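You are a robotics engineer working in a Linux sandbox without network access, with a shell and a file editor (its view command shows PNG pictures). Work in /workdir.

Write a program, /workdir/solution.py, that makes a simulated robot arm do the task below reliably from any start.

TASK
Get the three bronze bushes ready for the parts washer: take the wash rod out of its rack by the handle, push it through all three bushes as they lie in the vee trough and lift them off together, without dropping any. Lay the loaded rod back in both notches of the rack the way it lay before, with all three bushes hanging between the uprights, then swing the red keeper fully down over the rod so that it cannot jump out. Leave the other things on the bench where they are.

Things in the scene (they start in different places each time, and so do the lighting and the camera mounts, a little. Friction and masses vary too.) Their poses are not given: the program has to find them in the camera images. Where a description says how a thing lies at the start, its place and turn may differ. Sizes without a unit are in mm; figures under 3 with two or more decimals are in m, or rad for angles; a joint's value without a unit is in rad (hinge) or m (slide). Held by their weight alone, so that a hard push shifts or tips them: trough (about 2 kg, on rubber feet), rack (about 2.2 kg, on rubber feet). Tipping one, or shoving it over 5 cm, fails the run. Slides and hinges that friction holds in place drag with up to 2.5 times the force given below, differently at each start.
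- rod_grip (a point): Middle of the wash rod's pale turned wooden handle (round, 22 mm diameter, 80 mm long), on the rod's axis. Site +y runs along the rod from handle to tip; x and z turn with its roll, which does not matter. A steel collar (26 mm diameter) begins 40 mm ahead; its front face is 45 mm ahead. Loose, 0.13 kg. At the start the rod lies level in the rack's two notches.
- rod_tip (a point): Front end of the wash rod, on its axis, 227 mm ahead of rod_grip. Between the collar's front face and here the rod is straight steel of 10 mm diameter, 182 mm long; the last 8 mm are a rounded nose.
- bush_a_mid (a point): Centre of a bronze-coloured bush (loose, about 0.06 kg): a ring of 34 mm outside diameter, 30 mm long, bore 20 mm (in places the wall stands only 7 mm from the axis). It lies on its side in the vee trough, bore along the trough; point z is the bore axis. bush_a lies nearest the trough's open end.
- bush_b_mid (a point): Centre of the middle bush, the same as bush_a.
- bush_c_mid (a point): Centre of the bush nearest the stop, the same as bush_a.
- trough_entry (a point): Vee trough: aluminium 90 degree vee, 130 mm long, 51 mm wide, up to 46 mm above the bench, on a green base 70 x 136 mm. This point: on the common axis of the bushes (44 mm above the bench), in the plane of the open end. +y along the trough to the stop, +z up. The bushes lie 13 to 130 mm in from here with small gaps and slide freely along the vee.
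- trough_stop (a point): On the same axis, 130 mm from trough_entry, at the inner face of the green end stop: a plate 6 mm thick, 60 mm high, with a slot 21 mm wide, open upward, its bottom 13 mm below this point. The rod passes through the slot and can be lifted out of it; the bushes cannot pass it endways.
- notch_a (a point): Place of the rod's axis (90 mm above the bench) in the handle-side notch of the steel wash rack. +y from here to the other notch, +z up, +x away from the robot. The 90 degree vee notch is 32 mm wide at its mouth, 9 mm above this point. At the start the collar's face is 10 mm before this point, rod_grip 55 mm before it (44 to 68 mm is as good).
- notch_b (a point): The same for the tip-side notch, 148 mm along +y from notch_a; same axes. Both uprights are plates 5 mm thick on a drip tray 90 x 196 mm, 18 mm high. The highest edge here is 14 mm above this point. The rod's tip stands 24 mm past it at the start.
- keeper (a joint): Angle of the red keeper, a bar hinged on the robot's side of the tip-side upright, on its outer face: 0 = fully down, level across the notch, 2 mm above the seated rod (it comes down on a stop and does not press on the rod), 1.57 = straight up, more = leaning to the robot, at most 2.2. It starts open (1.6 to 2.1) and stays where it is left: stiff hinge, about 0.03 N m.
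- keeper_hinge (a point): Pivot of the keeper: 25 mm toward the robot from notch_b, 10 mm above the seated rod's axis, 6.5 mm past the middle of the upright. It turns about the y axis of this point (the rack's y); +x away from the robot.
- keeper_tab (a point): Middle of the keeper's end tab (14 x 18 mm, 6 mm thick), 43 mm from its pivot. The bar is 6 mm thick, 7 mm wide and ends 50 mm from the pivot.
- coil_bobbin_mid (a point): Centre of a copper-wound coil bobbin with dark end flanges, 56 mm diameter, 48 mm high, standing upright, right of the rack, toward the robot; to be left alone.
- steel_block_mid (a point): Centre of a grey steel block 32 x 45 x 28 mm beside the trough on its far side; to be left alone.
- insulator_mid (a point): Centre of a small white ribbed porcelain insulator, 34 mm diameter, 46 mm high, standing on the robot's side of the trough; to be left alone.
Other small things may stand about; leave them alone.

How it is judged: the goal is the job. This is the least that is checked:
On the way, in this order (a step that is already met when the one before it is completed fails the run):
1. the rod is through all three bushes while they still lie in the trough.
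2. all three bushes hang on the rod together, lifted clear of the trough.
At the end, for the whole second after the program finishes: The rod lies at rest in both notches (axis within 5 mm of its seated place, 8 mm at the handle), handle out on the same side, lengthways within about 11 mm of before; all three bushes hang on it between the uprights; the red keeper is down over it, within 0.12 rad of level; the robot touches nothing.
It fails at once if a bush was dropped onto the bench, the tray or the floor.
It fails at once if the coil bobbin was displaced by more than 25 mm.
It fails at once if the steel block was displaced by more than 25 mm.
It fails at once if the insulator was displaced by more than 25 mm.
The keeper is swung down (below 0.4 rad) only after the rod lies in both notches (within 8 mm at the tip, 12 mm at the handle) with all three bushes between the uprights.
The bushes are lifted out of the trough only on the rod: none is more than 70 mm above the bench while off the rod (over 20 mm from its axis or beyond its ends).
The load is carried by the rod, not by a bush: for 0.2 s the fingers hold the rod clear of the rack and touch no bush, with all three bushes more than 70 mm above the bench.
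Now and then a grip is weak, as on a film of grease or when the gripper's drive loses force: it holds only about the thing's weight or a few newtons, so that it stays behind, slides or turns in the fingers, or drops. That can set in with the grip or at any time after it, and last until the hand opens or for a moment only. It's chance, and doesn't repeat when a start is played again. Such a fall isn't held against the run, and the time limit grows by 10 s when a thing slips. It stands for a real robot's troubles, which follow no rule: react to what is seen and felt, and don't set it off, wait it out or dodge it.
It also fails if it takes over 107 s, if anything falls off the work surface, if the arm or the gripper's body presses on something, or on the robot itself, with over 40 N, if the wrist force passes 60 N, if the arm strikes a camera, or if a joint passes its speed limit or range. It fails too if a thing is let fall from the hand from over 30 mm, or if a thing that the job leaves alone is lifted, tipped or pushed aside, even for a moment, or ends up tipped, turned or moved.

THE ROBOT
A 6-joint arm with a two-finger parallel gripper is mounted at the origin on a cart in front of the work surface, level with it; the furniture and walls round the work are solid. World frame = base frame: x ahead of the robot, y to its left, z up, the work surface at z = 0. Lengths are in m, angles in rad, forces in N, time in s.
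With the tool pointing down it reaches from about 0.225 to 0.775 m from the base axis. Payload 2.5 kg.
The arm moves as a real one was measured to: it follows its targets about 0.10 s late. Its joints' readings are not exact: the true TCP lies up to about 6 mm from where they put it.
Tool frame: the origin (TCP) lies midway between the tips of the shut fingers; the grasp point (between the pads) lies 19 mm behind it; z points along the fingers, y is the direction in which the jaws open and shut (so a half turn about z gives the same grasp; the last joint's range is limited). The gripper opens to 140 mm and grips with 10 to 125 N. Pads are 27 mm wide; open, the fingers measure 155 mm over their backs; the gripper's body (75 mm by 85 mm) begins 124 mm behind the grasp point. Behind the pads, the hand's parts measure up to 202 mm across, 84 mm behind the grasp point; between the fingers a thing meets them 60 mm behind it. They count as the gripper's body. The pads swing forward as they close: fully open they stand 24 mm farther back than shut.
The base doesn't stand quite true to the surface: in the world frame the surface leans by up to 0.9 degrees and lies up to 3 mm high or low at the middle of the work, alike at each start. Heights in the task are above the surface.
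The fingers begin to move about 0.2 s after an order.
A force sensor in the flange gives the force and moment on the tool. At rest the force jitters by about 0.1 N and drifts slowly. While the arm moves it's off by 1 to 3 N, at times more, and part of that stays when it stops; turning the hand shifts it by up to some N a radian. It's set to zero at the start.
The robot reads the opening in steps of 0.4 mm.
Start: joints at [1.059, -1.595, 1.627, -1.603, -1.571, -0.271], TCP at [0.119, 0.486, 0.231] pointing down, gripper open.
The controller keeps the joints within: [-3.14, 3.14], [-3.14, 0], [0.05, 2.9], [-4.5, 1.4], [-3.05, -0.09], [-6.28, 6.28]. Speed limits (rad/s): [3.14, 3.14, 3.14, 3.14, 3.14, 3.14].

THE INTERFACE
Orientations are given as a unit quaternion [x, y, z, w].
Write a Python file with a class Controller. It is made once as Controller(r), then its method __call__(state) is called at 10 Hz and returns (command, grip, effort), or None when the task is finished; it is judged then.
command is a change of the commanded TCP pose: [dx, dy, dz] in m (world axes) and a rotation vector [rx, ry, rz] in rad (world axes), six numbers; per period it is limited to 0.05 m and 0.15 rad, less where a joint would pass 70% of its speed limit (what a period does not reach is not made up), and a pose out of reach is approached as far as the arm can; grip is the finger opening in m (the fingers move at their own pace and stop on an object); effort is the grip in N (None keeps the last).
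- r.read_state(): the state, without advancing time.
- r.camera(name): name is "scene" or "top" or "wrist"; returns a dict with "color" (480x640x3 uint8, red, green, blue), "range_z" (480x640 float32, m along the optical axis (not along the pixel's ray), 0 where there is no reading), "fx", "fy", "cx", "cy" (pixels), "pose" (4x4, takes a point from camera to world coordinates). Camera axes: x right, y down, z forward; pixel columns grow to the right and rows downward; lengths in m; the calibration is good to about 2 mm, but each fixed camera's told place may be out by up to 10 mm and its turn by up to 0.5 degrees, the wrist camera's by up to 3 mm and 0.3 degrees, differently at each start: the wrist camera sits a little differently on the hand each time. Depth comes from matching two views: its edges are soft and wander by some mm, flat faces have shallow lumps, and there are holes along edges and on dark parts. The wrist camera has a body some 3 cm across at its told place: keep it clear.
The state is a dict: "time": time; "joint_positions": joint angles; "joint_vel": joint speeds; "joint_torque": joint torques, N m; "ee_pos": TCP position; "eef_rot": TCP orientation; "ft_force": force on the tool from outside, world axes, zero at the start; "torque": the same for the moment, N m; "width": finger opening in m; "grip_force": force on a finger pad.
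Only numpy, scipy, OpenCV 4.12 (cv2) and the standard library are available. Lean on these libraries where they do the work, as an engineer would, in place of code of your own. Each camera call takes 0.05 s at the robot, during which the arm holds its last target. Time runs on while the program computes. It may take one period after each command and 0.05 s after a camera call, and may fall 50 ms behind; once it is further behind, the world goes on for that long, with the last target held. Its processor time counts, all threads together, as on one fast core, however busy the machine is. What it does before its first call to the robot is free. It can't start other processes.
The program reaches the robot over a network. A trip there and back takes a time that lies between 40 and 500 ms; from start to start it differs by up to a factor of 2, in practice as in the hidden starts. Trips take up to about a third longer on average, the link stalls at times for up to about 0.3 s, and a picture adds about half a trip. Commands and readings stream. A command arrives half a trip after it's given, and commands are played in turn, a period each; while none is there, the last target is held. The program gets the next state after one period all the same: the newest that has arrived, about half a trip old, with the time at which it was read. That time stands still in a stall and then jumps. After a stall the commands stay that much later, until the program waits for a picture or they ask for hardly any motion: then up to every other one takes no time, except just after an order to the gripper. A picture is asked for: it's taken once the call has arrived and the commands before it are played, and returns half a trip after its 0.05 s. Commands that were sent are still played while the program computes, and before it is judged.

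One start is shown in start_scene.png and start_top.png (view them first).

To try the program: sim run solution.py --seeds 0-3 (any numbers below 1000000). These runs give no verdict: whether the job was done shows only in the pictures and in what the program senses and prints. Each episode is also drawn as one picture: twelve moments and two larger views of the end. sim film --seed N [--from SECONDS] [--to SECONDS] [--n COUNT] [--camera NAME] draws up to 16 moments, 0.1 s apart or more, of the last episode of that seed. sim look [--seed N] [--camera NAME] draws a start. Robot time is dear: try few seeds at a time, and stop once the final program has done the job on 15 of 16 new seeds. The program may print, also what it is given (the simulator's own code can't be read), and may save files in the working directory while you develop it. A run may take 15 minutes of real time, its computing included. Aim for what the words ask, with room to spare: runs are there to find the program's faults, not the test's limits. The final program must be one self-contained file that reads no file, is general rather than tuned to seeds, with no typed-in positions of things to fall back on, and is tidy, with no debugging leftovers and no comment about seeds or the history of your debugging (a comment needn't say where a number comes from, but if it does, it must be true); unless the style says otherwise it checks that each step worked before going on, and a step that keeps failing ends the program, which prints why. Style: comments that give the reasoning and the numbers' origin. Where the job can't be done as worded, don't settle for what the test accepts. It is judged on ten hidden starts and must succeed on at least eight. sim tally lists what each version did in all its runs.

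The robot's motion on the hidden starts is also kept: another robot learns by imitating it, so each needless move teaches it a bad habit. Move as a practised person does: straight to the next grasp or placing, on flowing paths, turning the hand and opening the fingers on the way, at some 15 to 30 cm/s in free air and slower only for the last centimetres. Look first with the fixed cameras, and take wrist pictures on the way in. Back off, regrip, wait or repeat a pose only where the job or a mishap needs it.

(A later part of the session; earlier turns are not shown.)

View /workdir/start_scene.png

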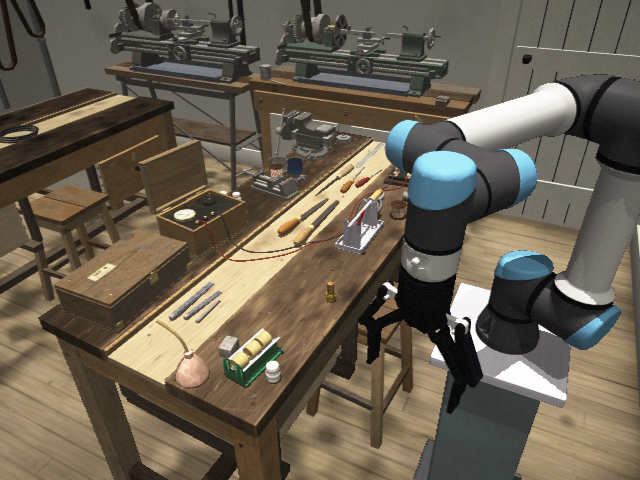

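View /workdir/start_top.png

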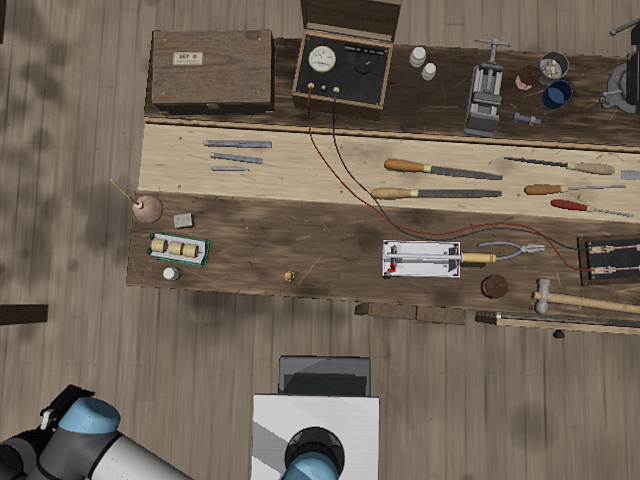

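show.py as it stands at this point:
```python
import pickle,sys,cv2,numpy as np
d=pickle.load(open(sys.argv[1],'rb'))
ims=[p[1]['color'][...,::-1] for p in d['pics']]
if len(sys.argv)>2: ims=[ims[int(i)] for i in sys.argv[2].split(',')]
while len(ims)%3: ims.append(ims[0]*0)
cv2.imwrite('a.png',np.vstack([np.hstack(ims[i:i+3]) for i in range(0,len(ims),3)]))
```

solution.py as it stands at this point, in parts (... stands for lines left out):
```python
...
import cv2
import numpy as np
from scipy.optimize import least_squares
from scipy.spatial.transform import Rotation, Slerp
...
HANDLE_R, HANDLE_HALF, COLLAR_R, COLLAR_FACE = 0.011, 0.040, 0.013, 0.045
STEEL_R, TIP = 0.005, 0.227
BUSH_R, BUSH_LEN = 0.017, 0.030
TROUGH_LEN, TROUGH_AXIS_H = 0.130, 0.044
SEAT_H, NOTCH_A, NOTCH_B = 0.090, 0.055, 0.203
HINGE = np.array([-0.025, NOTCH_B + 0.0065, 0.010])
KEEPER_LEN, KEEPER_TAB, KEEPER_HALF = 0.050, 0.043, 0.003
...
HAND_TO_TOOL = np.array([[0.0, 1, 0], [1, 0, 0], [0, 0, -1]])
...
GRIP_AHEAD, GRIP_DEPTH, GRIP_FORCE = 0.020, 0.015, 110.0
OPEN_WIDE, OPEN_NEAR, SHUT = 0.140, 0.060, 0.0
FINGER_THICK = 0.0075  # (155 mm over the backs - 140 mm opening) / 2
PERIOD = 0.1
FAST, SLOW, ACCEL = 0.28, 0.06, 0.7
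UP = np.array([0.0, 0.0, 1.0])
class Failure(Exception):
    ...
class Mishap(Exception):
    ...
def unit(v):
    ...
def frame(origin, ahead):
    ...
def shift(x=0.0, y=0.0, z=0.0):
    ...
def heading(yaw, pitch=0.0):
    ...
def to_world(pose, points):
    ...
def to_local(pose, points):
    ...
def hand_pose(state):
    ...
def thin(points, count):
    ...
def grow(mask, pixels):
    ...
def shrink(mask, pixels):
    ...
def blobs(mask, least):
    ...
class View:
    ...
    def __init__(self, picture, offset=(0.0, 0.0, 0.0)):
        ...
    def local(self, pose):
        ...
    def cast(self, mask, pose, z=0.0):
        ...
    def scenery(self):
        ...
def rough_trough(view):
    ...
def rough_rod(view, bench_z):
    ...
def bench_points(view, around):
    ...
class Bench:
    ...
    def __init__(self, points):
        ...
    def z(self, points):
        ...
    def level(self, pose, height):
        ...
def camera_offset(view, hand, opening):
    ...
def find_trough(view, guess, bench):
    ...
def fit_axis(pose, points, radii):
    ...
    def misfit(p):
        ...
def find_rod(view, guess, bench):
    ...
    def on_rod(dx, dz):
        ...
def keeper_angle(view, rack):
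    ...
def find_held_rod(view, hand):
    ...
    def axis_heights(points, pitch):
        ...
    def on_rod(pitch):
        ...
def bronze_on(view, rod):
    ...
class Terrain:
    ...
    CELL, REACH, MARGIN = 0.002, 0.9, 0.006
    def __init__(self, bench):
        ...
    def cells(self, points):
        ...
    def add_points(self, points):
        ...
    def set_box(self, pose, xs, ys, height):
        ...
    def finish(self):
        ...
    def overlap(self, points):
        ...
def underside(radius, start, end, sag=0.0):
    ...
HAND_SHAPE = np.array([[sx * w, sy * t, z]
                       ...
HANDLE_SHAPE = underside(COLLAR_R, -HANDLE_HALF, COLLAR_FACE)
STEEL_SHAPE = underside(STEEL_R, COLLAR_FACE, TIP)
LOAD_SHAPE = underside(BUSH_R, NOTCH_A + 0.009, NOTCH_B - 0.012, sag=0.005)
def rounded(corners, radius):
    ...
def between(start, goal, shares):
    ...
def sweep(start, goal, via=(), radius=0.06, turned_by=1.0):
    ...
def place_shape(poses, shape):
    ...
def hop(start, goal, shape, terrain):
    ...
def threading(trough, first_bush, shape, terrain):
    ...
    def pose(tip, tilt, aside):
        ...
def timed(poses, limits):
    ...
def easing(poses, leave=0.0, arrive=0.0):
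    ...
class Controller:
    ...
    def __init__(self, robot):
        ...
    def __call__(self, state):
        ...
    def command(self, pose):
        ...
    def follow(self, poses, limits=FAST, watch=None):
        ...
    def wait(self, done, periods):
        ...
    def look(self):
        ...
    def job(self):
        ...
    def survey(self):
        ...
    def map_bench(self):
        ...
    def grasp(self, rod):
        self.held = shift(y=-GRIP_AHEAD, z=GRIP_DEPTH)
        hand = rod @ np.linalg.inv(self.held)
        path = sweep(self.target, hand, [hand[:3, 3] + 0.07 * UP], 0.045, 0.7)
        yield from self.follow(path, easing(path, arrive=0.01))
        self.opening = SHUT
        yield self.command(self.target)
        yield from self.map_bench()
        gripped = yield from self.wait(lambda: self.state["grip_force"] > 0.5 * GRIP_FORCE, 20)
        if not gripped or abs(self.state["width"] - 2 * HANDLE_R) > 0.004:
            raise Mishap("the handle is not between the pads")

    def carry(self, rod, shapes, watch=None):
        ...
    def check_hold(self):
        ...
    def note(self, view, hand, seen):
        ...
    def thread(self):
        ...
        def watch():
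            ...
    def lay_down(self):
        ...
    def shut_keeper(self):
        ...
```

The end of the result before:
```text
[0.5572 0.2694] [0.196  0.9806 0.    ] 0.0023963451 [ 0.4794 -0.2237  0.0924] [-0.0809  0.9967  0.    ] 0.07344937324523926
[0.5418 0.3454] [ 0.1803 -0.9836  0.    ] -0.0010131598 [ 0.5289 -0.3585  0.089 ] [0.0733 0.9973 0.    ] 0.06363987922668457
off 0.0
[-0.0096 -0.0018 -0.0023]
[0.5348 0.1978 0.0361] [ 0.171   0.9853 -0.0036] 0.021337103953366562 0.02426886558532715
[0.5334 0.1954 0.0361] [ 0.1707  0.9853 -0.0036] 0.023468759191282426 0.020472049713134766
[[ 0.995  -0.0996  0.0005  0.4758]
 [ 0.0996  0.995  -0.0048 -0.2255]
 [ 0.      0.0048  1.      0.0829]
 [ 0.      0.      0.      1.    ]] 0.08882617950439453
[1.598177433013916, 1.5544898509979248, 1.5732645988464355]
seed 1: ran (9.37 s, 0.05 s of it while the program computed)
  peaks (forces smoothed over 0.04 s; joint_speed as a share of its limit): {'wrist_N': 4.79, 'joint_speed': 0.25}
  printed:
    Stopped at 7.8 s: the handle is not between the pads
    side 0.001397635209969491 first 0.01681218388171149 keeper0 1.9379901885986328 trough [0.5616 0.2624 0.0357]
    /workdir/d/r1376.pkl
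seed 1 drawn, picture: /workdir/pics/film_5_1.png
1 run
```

```bash
cd /workdir; cat > lg.py <<'E'
import pickle,sys,numpy as np
from solution import *
np.set_printoptions(precision=1,suppress=True,linewidth=200,floatmode='fixed')
d=pickle.load(open(sys.argv[1],'rb'))
a,b=(float(x) for x in sys.argv[2:4]) if len(sys.argv)>2 else (0,200)
k=int(sys.argv[4]) if len(sys.argv)>4 else 1
for st,T,o,n,c in d['log'][::k]:
  if a<=st['time']<=b:
    H=hand_pose(st)
    print('%.2f'%st['time'],'cmd',T[:3,3]*1e3,'pos',st['ee_pos']*1e3,'p%.1f'%np.degrees(np.arcsin(H[2,1])),'F',st['ft_force']@H[:3,:3],'Mcm',st['torque']@H[:3,:3]*100,'w%.1f/%.0f g%.0f'%(st['width']*1e3,o*1e3,st['grip_force']),n,'%.2f'%c if c>.03 else '')
E
python3 lg.py d/r1376.pkl 5 9
```

```text
5.08 cmd [ 534.4 -257.6  197.4] pos [ 536.0 -143.8  191.6] p-0.0 F [0.3 2.5 0.0] Mcm [ 4.3 -0.2 -0.8] w60.1/60 g0 survey/follow 
5.18 cmd [ 534.2 -274.9  198.3] pos [ 535.7 -171.6  193.0] p-0.0 F [1.1 1.5 0.9] Mcm [1.5 0.6 0.1] w60.1/60 g0 survey/follow 
5.28 cmd [ 534.0 -285.2  198.8] pos [ 535.4 -199.4  194.5] p-0.0 F [ 0.3  0.8 -0.7] Mcm [ 2.4 -0.9 -0.3] w60.1/60 g0 survey/follow 
5.38 cmd [ 534.0 -288.7  199.0] pos [ 535.0 -226.9  195.9] p-0.0 F [ 0.4  0.3 -1.1] Mcm [-4.3 -0.9 -2.4] w60.1/60 g0 survey/follow 
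5.47 cmd [ 534.0 -288.7  199.0] pos [ 534.7 -249.7  197.0] p-0.0 F [ 0.8  0.2 -0.1] Mcm [-13.7  -1.1  -0.3] w60.1/60 g0 survey/look 
5.58 cmd [ 534.1 -290.9  196.8] pos [ 534.3 -269.1  197.9] p-0.0 F [1.6 0.2 0.0] Mcm [-13.8  -1.9  -0.3] w60.1/60 g0 grasp/follow 0.19
6.13 cmd [ 534.5 -297.5  190.4] pos [ 534.0 -288.7  199.0] p-0.0 F [ 0.7  1.4 -0.0] Mcm [ 4.1 -1.4  0.1] w60.1/60 g0 grasp/follow 
6.22 cmd [ 535.1 -308.5  179.7] pos [ 534.0 -288.7  199.0] p0.0 F [ 0.5  1.4 -0.1] Mcm [ 4.6 -0.4  0.8] w60.1/60 g0 grasp/follow 
6.33 cmd [ 535.9 -323.8  164.6] pos [ 534.0 -288.9  198.9] p-0.0 F [0.5 1.7 0.2] Mcm [ 7.2  0.6 -0.4] w60.1/60 g0 grasp/follow 
6.42 cmd [ 536.7 -338.8  143.5] pos [ 534.2 -290.9  197.0] p-0.0 F [1.1 2.6 1.1] Mcm [13.6  0.1  0.3] w60.1/60 g0 grasp/follow 
6.53 cmd [ 537.1 -347.9  119.6] pos [ 534.6 -296.6  191.5] p-0.0 F [1.1 1.7 1.1] Mcm [15.4 -0.2 -0.7] w60.1/60 g0 grasp/follow 
6.63 cmd [ 537.3 -350.7   99.5] pos [ 535.3 -307.6  180.9] p-0.1 F [1.1 1.9 1.2] Mcm [13.6 -1.7 -0.6] w60.1/60 g0 grasp/follow 
6.73 cmd [ 537.3 -350.9   85.3] pos [ 536.1 -321.9  166.2] p-0.1 F [0.4 0.0 2.3] Mcm [ 5.3 -1.5 -1.0] w60.1/60 g0 grasp/follow 
6.83 cmd [ 537.3 -350.9   77.2] pos [ 536.8 -336.3  146.2] p-0.1 F [ 0.6  0.9 -0.9] Mcm [-7.2 -0.8 -1.6] w60.1/60 g0 grasp/follow 
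6.93 cmd [ 537.3 -350.9   71.6] pos [ 537.1 -346.0  123.2] p-0.2 F [-0.3  0.5 -0.0] Mcm [-9.1 -1.1 -1.1] w60.1/60 g0 grasp/follow 
7.03 cmd [ 537.3 -350.9   68.6] pos [ 537.2 -349.9  102.8] p-0.1 F [ 1.2  0.8 -0.7] Mcm [-2.3  0.1 -0.4] w60.1/60 g0 grasp/follow 
7.12 cmd [ 537.3 -350.9   68.6] pos [ 537.2 -350.7   88.9] p-0.1 F [0.6 1.8 0.3] Mcm [ 3.8 -1.6 -0.6] w60.1/0 g0 grasp 
7.22 cmd [ 537.3 -350.9   68.6] pos [ 537.2 -350.8   79.2] p-0.1 F [ 1.0  0.7 -0.7] Mcm [ 4.6 -3.8 -1.8] w60.1/0 g0 grasp/map_bench 0.03
7.33 cmd [ 537.3 -350.9   68.6] pos [ 537.2 -350.8   73.1] p-0.1 F [0.7 0.8 0.2] Mcm [ 4.0 -2.4 -0.4] w60.1/0 g0 grasp/wait 
7.43 cmd [ 537.3 -350.9   68.6] pos [ 537.2 -350.8   69.4] p-0.2 F [1.0 1.3 0.1] Mcm [ 6.6 -1.9 -0.3] w60.1/0 g0 grasp/wait 
7.53 cmd [ 537.3 -350.9   68.6] pos [ 537.2 -350.8   68.6] p-0.2 F [0.6 1.3 0.2] Mcm [ 4.4 -0.3  0.7] w60.1/0 g0 grasp/wait 
7.62 cmd [ 537.3 -350.9   68.6] pos [ 537.3 -350.8   68.6] p-0.2 F [0.9 1.5 0.3] Mcm [ 3.1 -1.0  0.3] w48.0/0 g0 grasp/wait 
7.72 cmd [ 537.3 -350.9   68.6] pos [ 537.3 -350.9   68.6] p-0.2 F [-3.0  0.8  1.6] Mcm [ -5.3 130.7  -0.4] w23.1/0 g2 grasp/wait 
7.83 cmd [ 537.3 -350.9   68.6] pos [ 536.9 -350.9   68.6] p-0.2 F [-3.0  1.8  3.2] Mcm [ 24.2 130.6   9.9] w16.3/0 g110
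```

```bash
cd /workdir; sed -i 's/abs(self.state\["width"\] - 2 \* HANDLE_R) > 0.004/not 0.012 < self.state["width"] < 0.025/' solution.py; sim run dev.py --seeds 1 | tee out; f=$(grep -o 'd/r[0-9]*.pkl' out); python3 show.py $f; python3 lg.py $f 7.5 40
```

View /workdir/a.png

```text
seed 1: ran (24.78 s)
  peaks (forces smoothed over 0.04 s; joint_speed as a share of its limit): {'wrist_N': 17.17, 'joint_speed': 0.25}
  printed:
    t 10.3833 held [  0.     -19.8579  15.6079] pitch 0.4 bronze None
    t 13.475 held [  0.     -19.5074  15.2713] pitch 1.58 bronze [0.071 0.137]
    t 17.1917 held [  0.     -20.0031  15.9059] pitch -0.3 bronze [0.071 0.139]
    keeper 0.06451445072889328
    side 0.001397635209969491 first 0.01681218388171149 keeper0 1.9379901885986328 trough [0.5616 0.2624 0.0357]
    /workdir/d/r1433.pkl
seed 1 drawn, picture: /workdir/pics/film_6_1.png
1 run
7.58 cmd [ 537.3 -350.9   68.6] pos [ 537.3 -350.9   68.6] p-0.2 F [0.7 1.0 0.4] Mcm [ 3.4 -2.0 -1.2] w46.1/0 g0 grasp/wait 
7.68 cmd [ 537.3 -350.9   68.6] pos [ 537.2 -350.9   68.6] p-0.2 F [-2.5  1.2  1.9] Mcm [17.9 51.9  7.8] w21.2/0 g10 grasp/wait 
7.78 cmd [ 537.3 -350.9   72.0] pos [ 536.9 -350.9   68.6] p-0.2 F [-3.1  1.4  3.0] Mcm [ 22.7 132.5   9.1] w16.3/0 g110 thread/carry/follow 
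7.88 cmd [ 537.3 -350.9   80.3] pos [ 536.9 -350.9   68.6] p-0.2 F [-3.0  1.5  3.2] Mcm [ 22.9 130.2   8.5] w16.3/0 g110 thread/carry/follow 
7.97 cmd [ 537.3 -350.9   90.9] pos [ 536.9 -351.0   68.6] p-0.2 F [-2.8  1.5  3.1] Mcm [ 25.0 129.8   9.9] w16.3/0 g110 thread/carry/follow 
8.07 cmd [ 537.5 -349.3  107.6] pos [ 536.9 -350.9   68.7] p-0.2 F [-2.5  1.5  1.6] Mcm [  9.5 111.0   9.1] w16.3/0 g110 thread/carry/follow 
8.18 cmd [ 540.4 -331.4  121.4] pos [ 537.1 -350.8   71.1] p-0.1 F [ 1.2  1.2 -2.0] Mcm [-5.9 -2.4 -2.0] w16.3/0 g109 thread/carry/follow 
8.28 cmd [ 544.5 -304.8  125.0] pos [ 537.1 -350.8   78.5] p-0.1 F [ 0.5  1.4 -1.8] Mcm [-7.9  0.1 -1.4] w16.3/0 g109 thread/carry/follow 
8.38 cmd [ 548.8 -277.9  123.9] pos [ 537.2 -350.6   88.8] p-0.1 F [ 0.8  1.1 -2.1] Mcm [-9.8 -2.0 -0.1] w16.3/0 g109 thread/carry/follow 
8.48 cmd [ 553.0 -251.1  121.8] pos [ 537.6 -348.5  103.6] p-0.2 F [ 1.1 -1.3 -2.0] Mcm [-49.9   5.1  -2.9] w16.3/0 g109 thread/carry/follow 
8.58 cmd [ 557.2 -224.2  119.7] pos [ 540.0 -334.7  117.4] p-0.2 F [ 0.8 -0.2 -0.1] Mcm [-37.0   4.9  -1.1] w16.3/0 g109 thread/carry/follow 
8.68 cmd [ 561.4 -197.3  117.6] pos [ 543.6 -312.9  123.4] p-0.2 F [ 0.5  0.2 -1.3] Mcm [-11.8   0.0  -2.6] w16.3/0 g109 thread/carry/follow 
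8.78 cmd [ 565.6 -170.5  115.5] pos [ 548.1 -284.0  123.9] p-0.2 F [ 1.7  0.7 -1.4] Mcm [-5.3 -0.5 -2.3] w16.3/0 g109 thread/carry/follow 
8.88 cmd [ 569.8 -143.6  113.4] pos [ 552.3 -257.1  122.2] p-0.2 F [ 0.9  0.1 -1.5] Mcm [-6.1 -0.9 -2.0] w16.3/0 g109 thread/carry/follow 
8.98 cmd [ 574.0 -116.8  111.3] pos [ 556.4 -230.2  120.1] p-0.2 F [ 1.1  0.4 -1.4] Mcm [-5.0 -0.3 -2.3] w16.3/0 g109 thread/carry/follow 
9.08 cmd [578.2 -89.9 109.2] pos [ 560.7 -203.3  118.0] p-0.2 F [ 1.6  0.3 -1.4] Mcm [-6.0 -1.3 -2.1] w16.3/0 g109 thread/carry/follow 
9.17 cmd [582.5 -63.1 107.1] pos [ 564.1 -180.9  116.2] p-0.1 F [ 1.1  1.0 -1.4] Mcm [-6.7 -0.8 -2.4] w16.3/0 g109 thread/carry/follow 
9.28 cmd [586.7 -36.2 105.0] pos [ 569.1 -149.6  113.8] p-0.1 F [ 2.0  1.3 -0.6] Mcm [-5.5 -0.6 -3.2] w16.3/0 g109 thread/carry/follow 
9.38 cmd [590.9  -9.3 102.9] pos [ 572.9 -125.0  111.8] p-0.1 F [ 0.6  0.1 -1.5] Mcm [-5.7 -1.5 -2.3] w16.3/0 g109 thread/carry/follow 
9.47 cmd [595.1  17.4  99.4] pos [577.2 -98.2 109.8] p-0.1 F [ 0.9  1.1 -1.5] Mcm [-5.4 -0.3 -2.7] w16.3/0 g109 thread/carry/follow 
9.58 cmd [599.0  42.6  90.1] pos [581.7 -69.1 107.4] p-0.1 F [1.3 2.4 0.0] Mcm [-5.9 -1.5 -1.0] w16.3/0 g109 thread/carry/follow 
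9.67 cmd [601.8  60.2  71.6] pos [585.2 -46.7 105.7] p-0.1 F [ 2.1  0.7 -1.4] Mcm [-7.1 -1.4 -2.4] w16.3/0 g109 thread/carry/follow 
9.78 cmd [602.4  64.3  52.2] pos [590.1 -15.4 103.2] p-0.1 F [1.8 0.4 0.1] Mcm [-5.5 -0.5 -2.7] w16.3/0 g109 thread/carry/follow 
9.88 cmd [602.4  64.3  38.9] pos [594.4  11.2  99.7] p-0.1 F [2.1 1.1 0.2] Mcm [-3.3 -2.0 -2.6] w16.3/0 g109 thread/carry/follow 
9.98 cmd [602.4  64.3  31.7] pos [598.5  36.2  91.5] p-0.1 F [2.7 3.1 0.2] Mcm [13.6 -7.5 -2.9] w16.3/0 g109 thread/carry/follow 
10.07 cmd [602.4  64.3  25.9] pos [601.2  53.9  77.0] p-0.1 F [ 3.7  3.6 -0.2] Mcm [ 34.2 -13.8  -1.8] w16.3/0 g109 thread/carry/follow 
10.18 cmd [602.4  64.3  22.6] pos [602.1  62.5  58.3] p-0.1 F [ 2.9  3.3 -1.2] Mcm [11.1 -7.3 -3.2] w16.3/0 g109 thread/carry/follow 
10.28 cmd [602.4  64.3  22.6] pos [602.1  64.3  42.2] p-0.1 F [ 2.8  1.1 -1.7] Mcm [-4.1 -2.1 -2.9] w16.3/0 g109 thread/check_hold/look 
10.38 cmd [601.8  67.6  22.6] pos [602.2  64.3  33.3] p-0.1 F [ 2.4  1.6 -1.0] Mcm [-5.6 -1.7 -1.6] w16.3/0 g109 thread/follow 0.07
10.87 cmd [600.6  73.4  22.6] pos [602.3  64.3  22.5] p-0.1 F [ 2.2  1.7 -1.1] Mcm [-5.4 -0.9 -3.5] w16.3/0 g109 thread/follow 
10.98 cmd [599.4  79.2  22.6] pos [602.3  64.3  22.5] p-0.1 F [ 2.3  1.6 -0.9] Mcm [-6.3 -2.3 -2.6] w16.3/0 g109 thread/follow 
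11.08 cmd [598.2  85.1  22.6] pos [602.3  64.5  22.5] p-0.1 F [ 1.9  1.2 -0.5] Mcm [-15.3  -2.3  -3.2] w16.3/0 g109 thread/follow 
11.18 cmd [597.0  90.9  22.6] pos [601.8  67.1  22.5] p-0.1 F [ 2.1  1.0 -0.8] Mcm [-14.0  -2.3  -4.6] w16.3/0 g109 thread/follow 
11.28 cmd [595.8  96.7  22.6] pos [600.7  72.1  22.5] p-0.1 F [ 2.3  1.3 -1.1] Mcm [-9.3 -2.4 -2.4] w16.3/0 g109 thread/follow 
11.38 cmd [594.6 102.6  22.5] pos [599.6  77.9  22.5] p-0.1 F [ 2.4  1.3 -0.8] Mcm [-6.5 -2.2 -3.6] w16.3/0 g109 thread/follow 
11.48 cmd [593.3 108.4  22.5] pos [598.3  83.7  22.4] p-0.1 F [ 1.9  1.1 -1.4] Mcm [-11.0   9.1   4.1] w16.3/0 g109 thread/follow 
11.57 cmd [592.1 114.2  22.5] pos [597.2  89.1  22.4] p-0.1 F [ 1.7  1.1 -1.4] Mcm [-9.3 11.0  3.7] w16.3/0 g109 thread/follow 
11.68 cmd [590.9 120.1  22.5] pos [596.0  94.9  22.4] p-0.1 F [ 1.4  0.7 -1.6] Mcm [-11.0  12.2   5.0] w16.3/0 g109 thread/follow 
11.78 cmd [589.7 125.9  22.5] pos [594.7 101.2  22.4] p-0.1 F [ 1.8  1.1 -1.5] Mcm [-10.8  17.4   8.6] w16.3/0 g109 thread/follow 
11.88 cmd [588.5 131.8  22.5] pos [593.5 107.1  22.4] p-0.1 F [ 1.5  1.6 -0.9] Mcm [-9.5 14.2  5.7] w16.3/0 g109 thread/follow 
11.97 cmd [587.3 137.6  22.5] pos [592.4 112.4  22.4] p-0.1 F [ 1.6  0.3 -0.9] Mcm [-7.8 14.4  8.8] w16.3/0 g109 thread/follow 
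12.08 cmd [586.1 143.4  22.5] pos [591.1 118.7  22.4] p-0.1 F [ 2.2  1.1 -1.9] Mcm [-6.9  5.9  2.2] w16.3/0 g109 thread/follow 
12.18 cmd [584.9 149.3  22.4] pos [589.9 124.6  22.3] p-0.1 F [ 1.5  1.4 -1.0] Mcm [-8.7 15.5  6.9] w16.3/0 g109 thread/follow 
12.28 cmd [583.7 155.1  22.4] pos [588.8 129.9  22.3] p-0.1 F [ 1.9  1.5 -1.3] Mcm [-8.8  9.3  3.9] w16.3/0 g109 thread/follow 
12.38 cmd [582.5 161.0  22.4] pos [587.6 135.8  22.3] p-0.1 F [ 1.7  1.0 -1.5] Mcm [-7.1  3.7  0.0] w16.3/0 g109 thread/follow 
12.47 cmd [581.3 166.9  22.4] pos [586.4 141.6  22.3] p-0.1 F [ 1.9  1.4 -1.1] Mcm [-7.5 -1.9 -2.3] w16.3/0 g109 thread/follow 
12.58 cmd [579.6 175.2  22.4] pos [585.1 148.0  22.3] p-0.1 F [ 2.5  1.8 -1.3] Mcm [-8.4 -0.5 -2.4] w16.3/0 g109 thread/follow 
12.68 cmd [577.8 183.9  22.4] pos [584.0 153.3  22.3] p-0.1 F [ 2.3  1.6 -0.3] Mcm [-7.0 -0.5 -3.1] w16.3/0 g109 thread/follow 
12.78 cmd [576.0 192.7  22.3] pos [582.8 159.1  22.3] p-0.1 F [ 1.9  1.1 -1.0] Mcm [-8.2 -1.6 -2.6] w16.3/0 g109 thread/follow 
12.88 cmd [574.2 201.5  22.3] pos [581.5 165.7  22.3] p-0.1 F [ 2.5  0.7 -1.2] Mcm [-12.8  -0.2  -3.6] w16.3/0 g109 thread/follow 
12.98 cmd [572.4 210.2  22.3] pos [579.9 173.4  22.3] p-0.1 F [ 2.4  0.1 -1.0] Mcm [-10.2  -0.4  -3.1] w16.3/0 g109 thread/follow 
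13.07 cmd [570.6 219.0  22.3] pos [578.3 181.2  22.3] p-0.1 F [ 2.1  1.9 -1.2] Mcm [-7.9 -0.9 -3.1] w16.3/0 g109 thread/follow 
13.18 cmd [568.8 227.4  22.3] pos [576.5 190.0  22.2] p-0.1 F [ 2.2  2.0 -0.8] Mcm [-8.1 -0.5 -2.3] w16.3/0 g109 thread/follow 
13.28 cmd [568.1 230.8  22.3] pos [574.7 198.7  22.2] p-0.1 F [ 2.7  1.7 -1.2] Mcm [-6.6 -1.0 -2.5] w16.3/0 g109 thread/follow 
13.38 cmd [568.1 230.8  22.3] pos [572.7 208.2  22.2] p-0.1 F [ 2.1  1.7 -1.5] Mcm [-7.6 -1.6 -4.0] w16.3/0 g109 thread/check_hold/look 
13.47 cmd [568.1 230.8  25.6] pos [571.0 216.2  22.2] p-0.1 F [ 1.6  1.1 -1.1] Mcm [-5.7 -2.3 -3.6] w16.3/0 g109 lay_down/carry/follow 0.10
13.99 cmd [568.1 230.8  33.9] pos [568.0 230.8  22.1] p-0.1 F [ 2.5  1.4 -1.5] Mcm [-7.3 -1.0 -2.7] w16.3/0 g109 lay_down/carry/follow 
14.08 cmd [568.1 230.8  44.5] pos [568.0 230.8  22.1] p-0.1 F [ 2.3  1.6 -1.4] Mcm [-7.9  0.3 -2.5] w16.3/0 g109 lay_down/carry/follow 
14.19 cmd [568.1 230.8  61.4] pos [567.9 230.7  22.4] p-0.1 F [ 2.6  1.3 -1.6] Mcm [-9.1 -1.7 -4.1] w16.3/0 g109 lay_down/carry/follow 
14.29 cmd [567.6 220.0  79.8] pos [567.8 230.7  25.5] p-0.1 F [ 1.8  2.0 -3.1] Mcm [-20.3   9.4  -0.2] w16.3/0 g109 lay_down/carry/follow 
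14.39 cmd [566.2 194.1  88.0] pos [567.8 230.6  32.7] p-0.1 F [ 2.0  1.5 -3.8] Mcm [-28.1   0.0  -2.5] w16.3/0 g109 lay_down/carry/follow 
14.48 cmd [564.8 167.4  93.0] pos [567.7 230.6  42.2] p-0.1 F [ 1.6  2.5 -5.5] Mcm [-29.1   0.7  -2.7] w16.3/0 g109 lay_down/carry/follow 
14.58 cmd [563.3 140.5  96.9] pos [567.8 229.9  57.5] p-0.1 F [ 2.3  4.7 -4.2] Mcm [ 6.7 -8.3 -2.4] w16.3/0 g109 lay_down/carry/follow 
14.69 cmd [561.9 113.7 100.8] pos [567.7 220.6  75.7] p-0.1 F [ 3.2  4.7 -1.5] Mcm [ 32.3 -16.6  -4.5] w16.3/0 g109 lay_down/carry/follow 
14.78 cmd [560.5  86.8 104.8] pos [566.7 201.4  85.0] p-0.1 F [ 2.9  2.3 -2.5] Mcm [-9.3 -3.3 -2.9] w16.3/0 g109 lay_down/carry/follow 
14.88 cmd [559.1  59.9 108.7] pos [565.3 175.4  91.1] p-0.1 F [ 2.6  1.8 -1.5] Mcm [-22.6   0.1  -3.0] w16.3/0 g109 lay_down/carry/follow 
14.97 cmd [557.6  33.0 112.6] pos [564.0 150.9  95.1] p-0.1 F [ 2.2  1.9 -2.8] Mcm [-24.5  -0.3  -4.1] w16.3/0 g109 lay_down/carry/follow 
15.09 cmd [556.2   6.1 116.5] pos [562.3 119.5  99.7] p-0.1 F [ 1.8  1.4 -2.2] Mcm [-24.8   1.0  -1.8] w16.3/0 g109 lay_down/carry/follow 
15.18 cmd [554.8 -20.8 120.4] pos [561.0  94.9 103.3] p-0.1 F [ 1.6  1.9 -4.1] Mcm [-24.8   1.7  -2.2] w16.3/0 g109 lay_down/carry/follow 
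15.28 cmd [553.4 -47.6 124.4] pos [559.6  68.0 107.3] p-0.1 F [ 1.8  3.1 -3.5] Mcm [-23.3   0.7  -1.8] w16.3/0 g109 lay_down/carry/follow 
15.39 cmd [551.9 -74.5 128.3] pos [558.0  38.9 111.5] p-0.1 F [ 2.3  1.7 -2.5] Mcm [-24.9  -0.3  -2.4] w16.3/0 g109 lay_down/carry/follow 
15.49 cmd [ 550.5 -101.4  132.2] pos [556.6  12.0 115.4] p-0.1 F [ 1.7  1.7 -3.1] Mcm [-23.3   1.0  -2.4] w16.3/0 g109 lay_down/carry/follow 
15.58 cmd [ 549.1 -128.3  136.1] pos [555.3 -12.6 119.0] p-0.1 F [ 1.0  1.6 -3.8] Mcm [-25.8   1.6  -1.3] w16.3/0 g109 lay_down/carry/follow 
15.68 cmd [ 547.7 -155.2  140.1] pos [553.9 -39.4 122.9] p-0.1 F [ 1.3  2.7 -4.4] Mcm [-25.5   1.7  -2.2] w16.3/0 g109 lay_down/carry/follow 
15.79 cmd [ 546.2 -182.1  144.0] pos [552.4 -68.5 127.2] p-0.1 F [ 1.8  2.3 -3.7] Mcm [-23.9  -0.3  -0.7] w16.3/0 g109 lay_down/carry/follow 
15.89 cmd [ 544.8 -208.9  147.9] pos [551.0 -95.4 131.1] p-0.1 F [ 1.5  1.8 -4.0] Mcm [-25.2   1.1  -1.7] w16.3/0 g109 lay_down/carry/follow 
15.99 cmd [ 543.4 -235.8  151.8] pos [ 549.5 -122.3  135.0] p-0.1 F [ 1.4  1.3 -3.1] Mcm [-24.3   0.2  -0.6] w16.3/0 g109 lay_down/carry/follow 
16.09 cmd [ 542.0 -262.7  155.7] pos [ 548.1 -149.1  138.9] p-0.1 F [ 0.4  1.0 -3.9] Mcm [-24.7   0.8  -1.2] w16.3/0 g109 lay_down/carry/follow 
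16.19 cmd [ 540.6 -289.6  159.4] pos [ 546.7 -176.0  142.9] p-0.1 F [ 1.0  1.7 -3.6] Mcm [-24.1   0.4  -1.0] w16.3/0 g109 lay_down/carry/follow 
16.28 cmd [ 539.1 -316.7  158.2] pos [ 545.4 -200.6  146.5] p-0.1 F [ 1.4  2.1 -3.6] Mcm [-24.6   0.0  -1.1] w16.3/0 g109 lay_down/carry/follow 
16.38 cmd [ 537.9 -339.9  145.1] pos [ 544.0 -227.5  150.4] p-0.2 F [ 1.6  2.1 -3.0] Mcm [-25.4   0.8  -0.2] w16.3/0 g109 lay_down/carry/follow 
16.49 cmd [ 537.4 -350.0  121.0] pos [ 542.4 -256.6  154.6] p-0.2 F [ 0.7  1.7 -3.2] Mcm [-24.7  -0.2  -1.0] w16.3/0 g109 lay_down/carry/follow 
16.58 cmd [ 537.3 -350.9  100.4] pos [ 541.2 -281.4  157.9] p-0.2 F [ 0.8  1.6 -2.8] Mcm [-23.2   0.6  -1.3] w16.3/0 g109 lay_down/carry/follow 
16.69 cmd [ 537.3 -350.9   86.3] pos [ 539.8 -310.5  157.5] p-0.2 F [ 2.1  0.6 -0.4] Mcm [-32.8  -1.9  -2.1] w16.3/0 g109 lay_down/carry/follow 
16.79 cmd [ 537.3 -350.9   78.6] pos [ 538.6 -334.0  147.0] p-0.2 F [ 0.7 -0.7 -0.5] Mcm [-64.5   1.4  -1.3] w16.3/0 g109 lay_down/carry/follow 
16.88 cmd [ 537.3 -350.9   72.8] pos [ 537.6 -346.4  128.0] p-0.2 F [ 1.1 -1.0 -2.5] Mcm [-62.4   1.4  -0.9] w16.3/0 g109 lay_down/carry/follow 
16.99 cmd [ 537.3 -350.9   69.6] pos [ 537.1 -350.4  105.0] p-0.1 F [ 0.6  0.8 -3.3] Mcm [-34.3   0.2  -3.0] w16.3/0 g109 lay_down/carry/follow 
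17.09 cmd [ 537.3 -350.9   69.6] pos [ 537.0 -350.7   89.6] p-0.1 F [ 1.0  1.1 -4.4] Mcm [-27.5  -1.9  -0.3] w16.3/0 g109 lay_down/check_hold/look 
17.19 cmd [ 537.3 -350.9   69.6] pos [ 537.0 -350.7   80.2] p-0.1 F [ 1.1  1.9 -4.2] Mcm [-26.2  -1.3  -1.0] w16.3/45 g109 lay_down/wait 0.07
17.68 cmd [ 537.3 -350.9   69.6] pos [ 537.0 -350.8   69.4] p-0.2 F [-0.9  1.7 -0.2] Mcm [ 9.6 56.3  2.2] w16.3/45 g109 lay_down/wait 
17.78 cmd [ 537.3 -350.9   69.6] pos [ 537.0 -350.8   69.4] p-0.2 F [-0.5  2.0 -0.3] Mcm [ 9.8 55.7  2.0] w16.3/45 g109 lay_down/wait 
17.88 cmd [ 537.3 -350.9   69.6] pos [ 537.0 -350.8   69.4] p-0.2 F [-0.8  1.6 -0.4] Mcm [ 8.7 56.8  3.6] w16.3/45 g109 lay_down/wait 
17.98 cmd [ 537.3 -350.9   69.6] pos [ 537.1 -350.8   69.4] p-0.2 F [-0.7  1.8 -0.2] Mcm [ 9.4 57.2  2.1] w16.3/45 g109 lay_down/wait 
18.08 cmd [ 537.3 -350.9   72.5] pos [ 537.2 -350.8   69.5] p-0.2 F [1.3 1.1 0.5] Mcm [ 2.9 -0.1 -1.9] w32.5/45 g0 shut_keeper/follow 
18.18 cmd [ 537.3 -350.8   81.0] pos [ 537.3 -350.9   69.6] p-0.2 F [1.1 1.1 0.7] Mcm [ 5.0 -2.0 -0.2] w45.0/45 g0 shut_keeper/follow 
18.27 cmd [ 537.3 -349.8   95.3] pos [ 537.3 -350.9   69.6] p-0.2 F [1.2 1.0 0.4] Mcm [ 5.3 -1.5 -1.2] w45.0/45 g0 shut_keeper/follow 
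18.38 cmd [ 537.4 -344.8  114.6] pos [ 537.3 -350.8   69.7] p-0.2 F [1.2 1.0 0.2] Mcm [ 5.1 -1.7 -1.4] w45.0/45 g0 shut_keeper/follow 
18.48 cmd [ 537.5 -332.0  135.6] pos [ 537.2 -350.7   72.2] p-0.1 F [ 0.8  1.1 -0.8] Mcm [ 4.2 -1.6 -0.5] w45.0/45 g0 shut_keeper/follow 
18.57 cmd [ 537.7 -312.9  151.2] pos [ 537.2 -350.6   78.7] p-0.1 F [ 0.8  1.0 -1.6] Mcm [ 1.4 -0.6 -2.4] w45.0/45 g0 shut_keeper/follow 
18.68 cmd [ 537.9 -294.8  159.7] pos [ 537.2 -349.6   92.4] p-0.1 F [ 1.1 -0.1 -1.1] Mcm [-4.5 -1.1  0.3] w45.0/45 g0 shut_keeper/follow 
18.78 cmd [ 538.0 -281.3  164.5] pos [ 537.3 -345.3  110.3] p-0.2 F [-0.3  0.6 -0.0] Mcm [-15.0   0.7  -1.1] w45.0/45 g0 shut_keeper/follow 
18.88 cmd [ 538.1 -273.3  167.4] pos [ 537.6 -334.4  130.5] p-0.2 F [ 0.9 -0.7  1.4] Mcm [-12.4  -1.9  -0.7] w45.0/45 g0 shut_keeper/follow 
18.97 cmd [ 538.1 -270.6  168.4] pos [ 537.8 -320.3  144.8] p-0.2 F [0.7 1.1 0.6] Mcm [ 2.1 -0.5 -0.5] w45.0/45 g0 shut_keeper/follow 
19.08 cmd [ 538.1 -270.6  168.4] pos [ 538.1 -299.3  157.5] p-0.2 F [1.5 1.0 0.2] Mcm [13.7 -1.4 -1.8] w45.0/45 g0 shut_keeper/look 
19.18 cmd [ 536.6 -267.5  168.4] pos [ 538.2 -285.9  163.0] p-0.2 F [0.4 1.0 0.4] Mcm [17.6 -0.6 -1.2] w45.0/0 g0 shut_keeper/follow 0.04
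19.68 cmd [ 532.3 -258.6  168.6] pos [ 538.1 -270.5  168.4] p-0.2 F [ 1.0  0.5 -0.1] Mcm [ 3.9 -0.5 -2.0] w45.0/0 g0 shut_keeper/follow 
19.77 cmd [ 525.1 -243.8  168.9] pos [ 538.1 -270.6  168.4] p-0.2 F [ 1.1  0.4 -0.4] Mcm [ 2.3 -1.7 -1.5] w45.0/0 g0 shut_keeper/follow 
19.88 cmd [ 514.9 -222.9  169.4] pos [ 537.9 -270.2  168.3] p-0.2 F [ 1.6  0.1 -0.3] Mcm [-3.8 -3.7 -2.7] w45.0/0 g0 shut_keeper/follow 
19.98 cmd [ 503.0 -198.5  169.9] pos [ 536.4 -267.3  168.3] p-0.2 F [ 1.2 -0.4 -0.0] Mcm [-10.4  -7.0  -2.6] w45.0/0 g0 shut_keeper/follow 
20.07 cmd [ 491.1 -174.1  170.4] pos [ 532.9 -260.0  168.5] p-0.2 F [ 0.8 -0.7  0.2] Mcm [-10.6  -9.3  -1.1] w31.0/0 g0 shut_keeper/follow 
20.18 cmd [ 481.3 -154.1  166.0] pos [ 526.0 -245.8  168.8] p-0.2 F [ 1.5 -0.0  0.9] Mcm [-11.3  -9.3  -2.8] w3.8/0 g0 shut_keeper/follow 
20.27 cmd [ 477.9 -147.1  152.4] pos [ 517.8 -228.8  169.2] p-0.2 F [ 2.9  0.9 -0.2] Mcm [-8.7 -5.5 -2.6] w0.0/0 g0 shut_keeper/follow 
20.37 cmd [ 479.3 -147.1  142.4] pos [ 506.7 -205.7  169.8] p-0.2 F [1.6 0.0 0.5] Mcm [ 0.7 -1.9 -2.4] w0.0/0 g0 shut_keeper/follow 
20.46 cmd [ 484.5 -147.1  135.5] pos [ 496.0 -183.6  170.3] p-0.2 F [ 2.0  1.3 -0.6] Mcm [12.6  3.5 -2.9] w0.0/0 g0 shut_keeper/follow 
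20.57 cmd [ 492.6 -147.2  132.5] pos [ 484.4 -159.7  166.5] p-0.2 F [-0.1  2.0  1.6] Mcm [31.6 13.9 -1.6] w0.0/0 g0 shut_keeper/follow 
20.68 cmd [ 501.4 -147.3  132.3] pos [ 479.5 -149.6  155.7] p-0.2 F [-0.1  2.2  0.5] Mcm [24.7 13.0 -3.1] w0.0/0 g0 shut_keeper/follow 
20.77 cmd [ 510.1 -147.4  132.7] pos [ 479.3 -147.3  145.8] p-0.2 F [ 0.3  1.1 -0.2] Mcm [ 7.9  8.1 -0.8] w0.0/0 g0 shut_keeper/follow 
20.87 cmd [ 518.9 -147.5  132.6] pos [ 483.2 -147.1  138.0] p-0.2 F [-0.0  0.5 -0.7] Mcm [ 4.5  7.0 -1.1] w0.0/0 g0 shut_keeper/follow 
20.98 cmd [ 527.3 -147.6  130.7] pos [ 490.8 -147.2  133.5] p-0.2 F [-0.8  1.1  1.3] Mcm [ 3.6 50.7 -1.1] w-0.0/0 g1 shut_keeper/follow 
21.07 cmd [ 534.5 -147.6  125.8] pos [ 499.3 -147.3  132.5] p-0.2 F [-0.9  0.5  1.2] Mcm [ 3.1 34.1 -1.6] w-0.0/0 g1 shut_keeper/follow 
21.18 cmd [ 540.6 -147.7  119.5] pos [ 508.1 -147.4  132.6] p-0.2 F [-0.3  1.0  0.4] Mcm [-5.2 36.1 -2.3] w-0.0/0 g1 shut_keeper/follow 
21.27 cmd [ 545.3 -147.8  112.1] pos [ 516.8 -147.5  132.5] p-0.2 F [-0.3  1.4 -0.7] Mcm [-4.3 37.4 -1.3] w-0.0/0 g0 shut_keeper/follow 
21.38 cmd [ 548.0 -147.8  104.8] pos [ 525.2 -147.6  130.8] p-0.2 F [-0.7  0.3  0.1] Mcm [-0.4 36.0 -0.4] w-0.0/0 g0 shut_keeper/follow 
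21.47 cmd [ 549.3 -147.9   99.2] pos [ 532.1 -147.8  127.1] p-0.2 F [-0.3  0.2  0.8] Mcm [-19.9  30.7   0.1] w-0.0/0 g0 shut_keeper/follow 
21.56 cmd [ 549.9 -147.9   96.0] pos [ 538.2 -147.9  122.0] p-0.2 F [ 0.5 -0.3  1.5] Mcm [-29.6   9.1  -2.7] w-0.0/0 g0 shut_keeper/follow 
21.68 cmd [ 549.9 -147.9   96.0] pos [ 544.1 -148.0  113.9] p-0.2 F [1.1 0.4 1.7] Mcm [-24.1  -5.5  -0.8] w-0.0/0 g0 shut_keeper/wait 
21.77 cmd [ 549.9 -147.9   96.0] pos [ 547.3 -148.0  106.6] p-0.2 F [1.9 0.1 1.2] Mcm [-28.3  -7.1  -3.4] w0.0/0 g0 shut_keeper/wait 
21.88 cmd [ 549.9 -147.9   96.0] pos [ 548.8 -148.0  100.7] p-0.2 F [ 0.7 -0.1  0.9] Mcm [-22.8  10.1  -1.3] w-0.0/0 g0 shut_keeper/wait 
21.98 cmd [ 549.9 -147.9   96.0] pos [ 549.6 -148.0   97.1] p-0.2 F [-3.1  2.1 12.2] Mcm [ 35.4 124.9  -4.7] w-0.0/0 g6 shut_keeper/wait 
22.07 cmd [ 549.9 -147.9   96.0] pos [ 549.8 -148.0   96.9] p-0.2 F [-6.4  3.7 15.9] Mcm [ 76.8 247.7  -8.5] w-0.0/0 g8 shut_keeper/wait 
22.17 cmd [ 549.9 -148.0   99.1] pos [ 549.8 -148.0   96.9] p-0.2 F [-6.4  3.7 15.6] Mcm [ 77.6 251.4  -8.6] w-0.0/0 g8 shut_keeper/follow 
22.27 cmd [ 549.8 -149.0  108.4] pos [ 549.9 -148.0   96.9] p-0.2 F [-6.3  3.6 15.3] Mcm [ 76.6 251.5  -8.4] w-0.0/0 g8 shut_keeper/follow 
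22.38 cmd [ 549.8 -153.5  123.3] pos [ 549.9 -148.0   96.9] p-0.2 F [-6.6  3.4 15.4] Mcm [ 76.7 252.0  -8.3] w-0.0/0 g8 shut_keeper/follow 
22.47 cmd [ 549.7 -165.0  139.8] pos [ 549.8 -148.0   97.0] p-0.2 F [-5.8  3.2 12.8] Mcm [ 63.1 226.0  -7.7] w-0.0/0 g6 shut_keeper/follow 
22.56 cmd [ 549.6 -176.9  149.8] pos [ 549.7 -148.0   98.4] p-0.2 F [ 1.4  1.2 -0.6] Mcm [ 6.8 -2.5 -0.1] w-0.0/0 g0 shut_keeper/follow 
22.68 cmd [ 549.5 -184.9  154.6] pos [ 549.7 -148.9  106.8] p-0.1 F [ 1.6  1.4 -1.1] Mcm [10.4 -0.4 -0.6] w-0.0/0 g0 shut_keeper/follow 
22.77 cmd [ 549.5 -187.7  156.1] pos [ 549.8 -153.1  120.1] p-0.2 F [1.7 2.5 0.1] Mcm [19.9 -1.3 -0.5] w-0.0/0 g0 shut_keeper/follow 
22.87 cmd [ 549.5 -187.7  156.1] pos [ 549.9 -161.8  134.5] p-0.2 F [1.7 1.6 0.7] Mcm [ 7.4 -2.2 -2.3] w-0.0/0 g0 shut_keeper/look 
22.98 cmd [ 549.5 -187.7  156.1] pos [ 549.9 -174.1  147.2] p-0.2 F [1.5 0.8 1.2] Mcm [-3.2 -0.9 -0.6] w-0.0/0 g0  0.05
```

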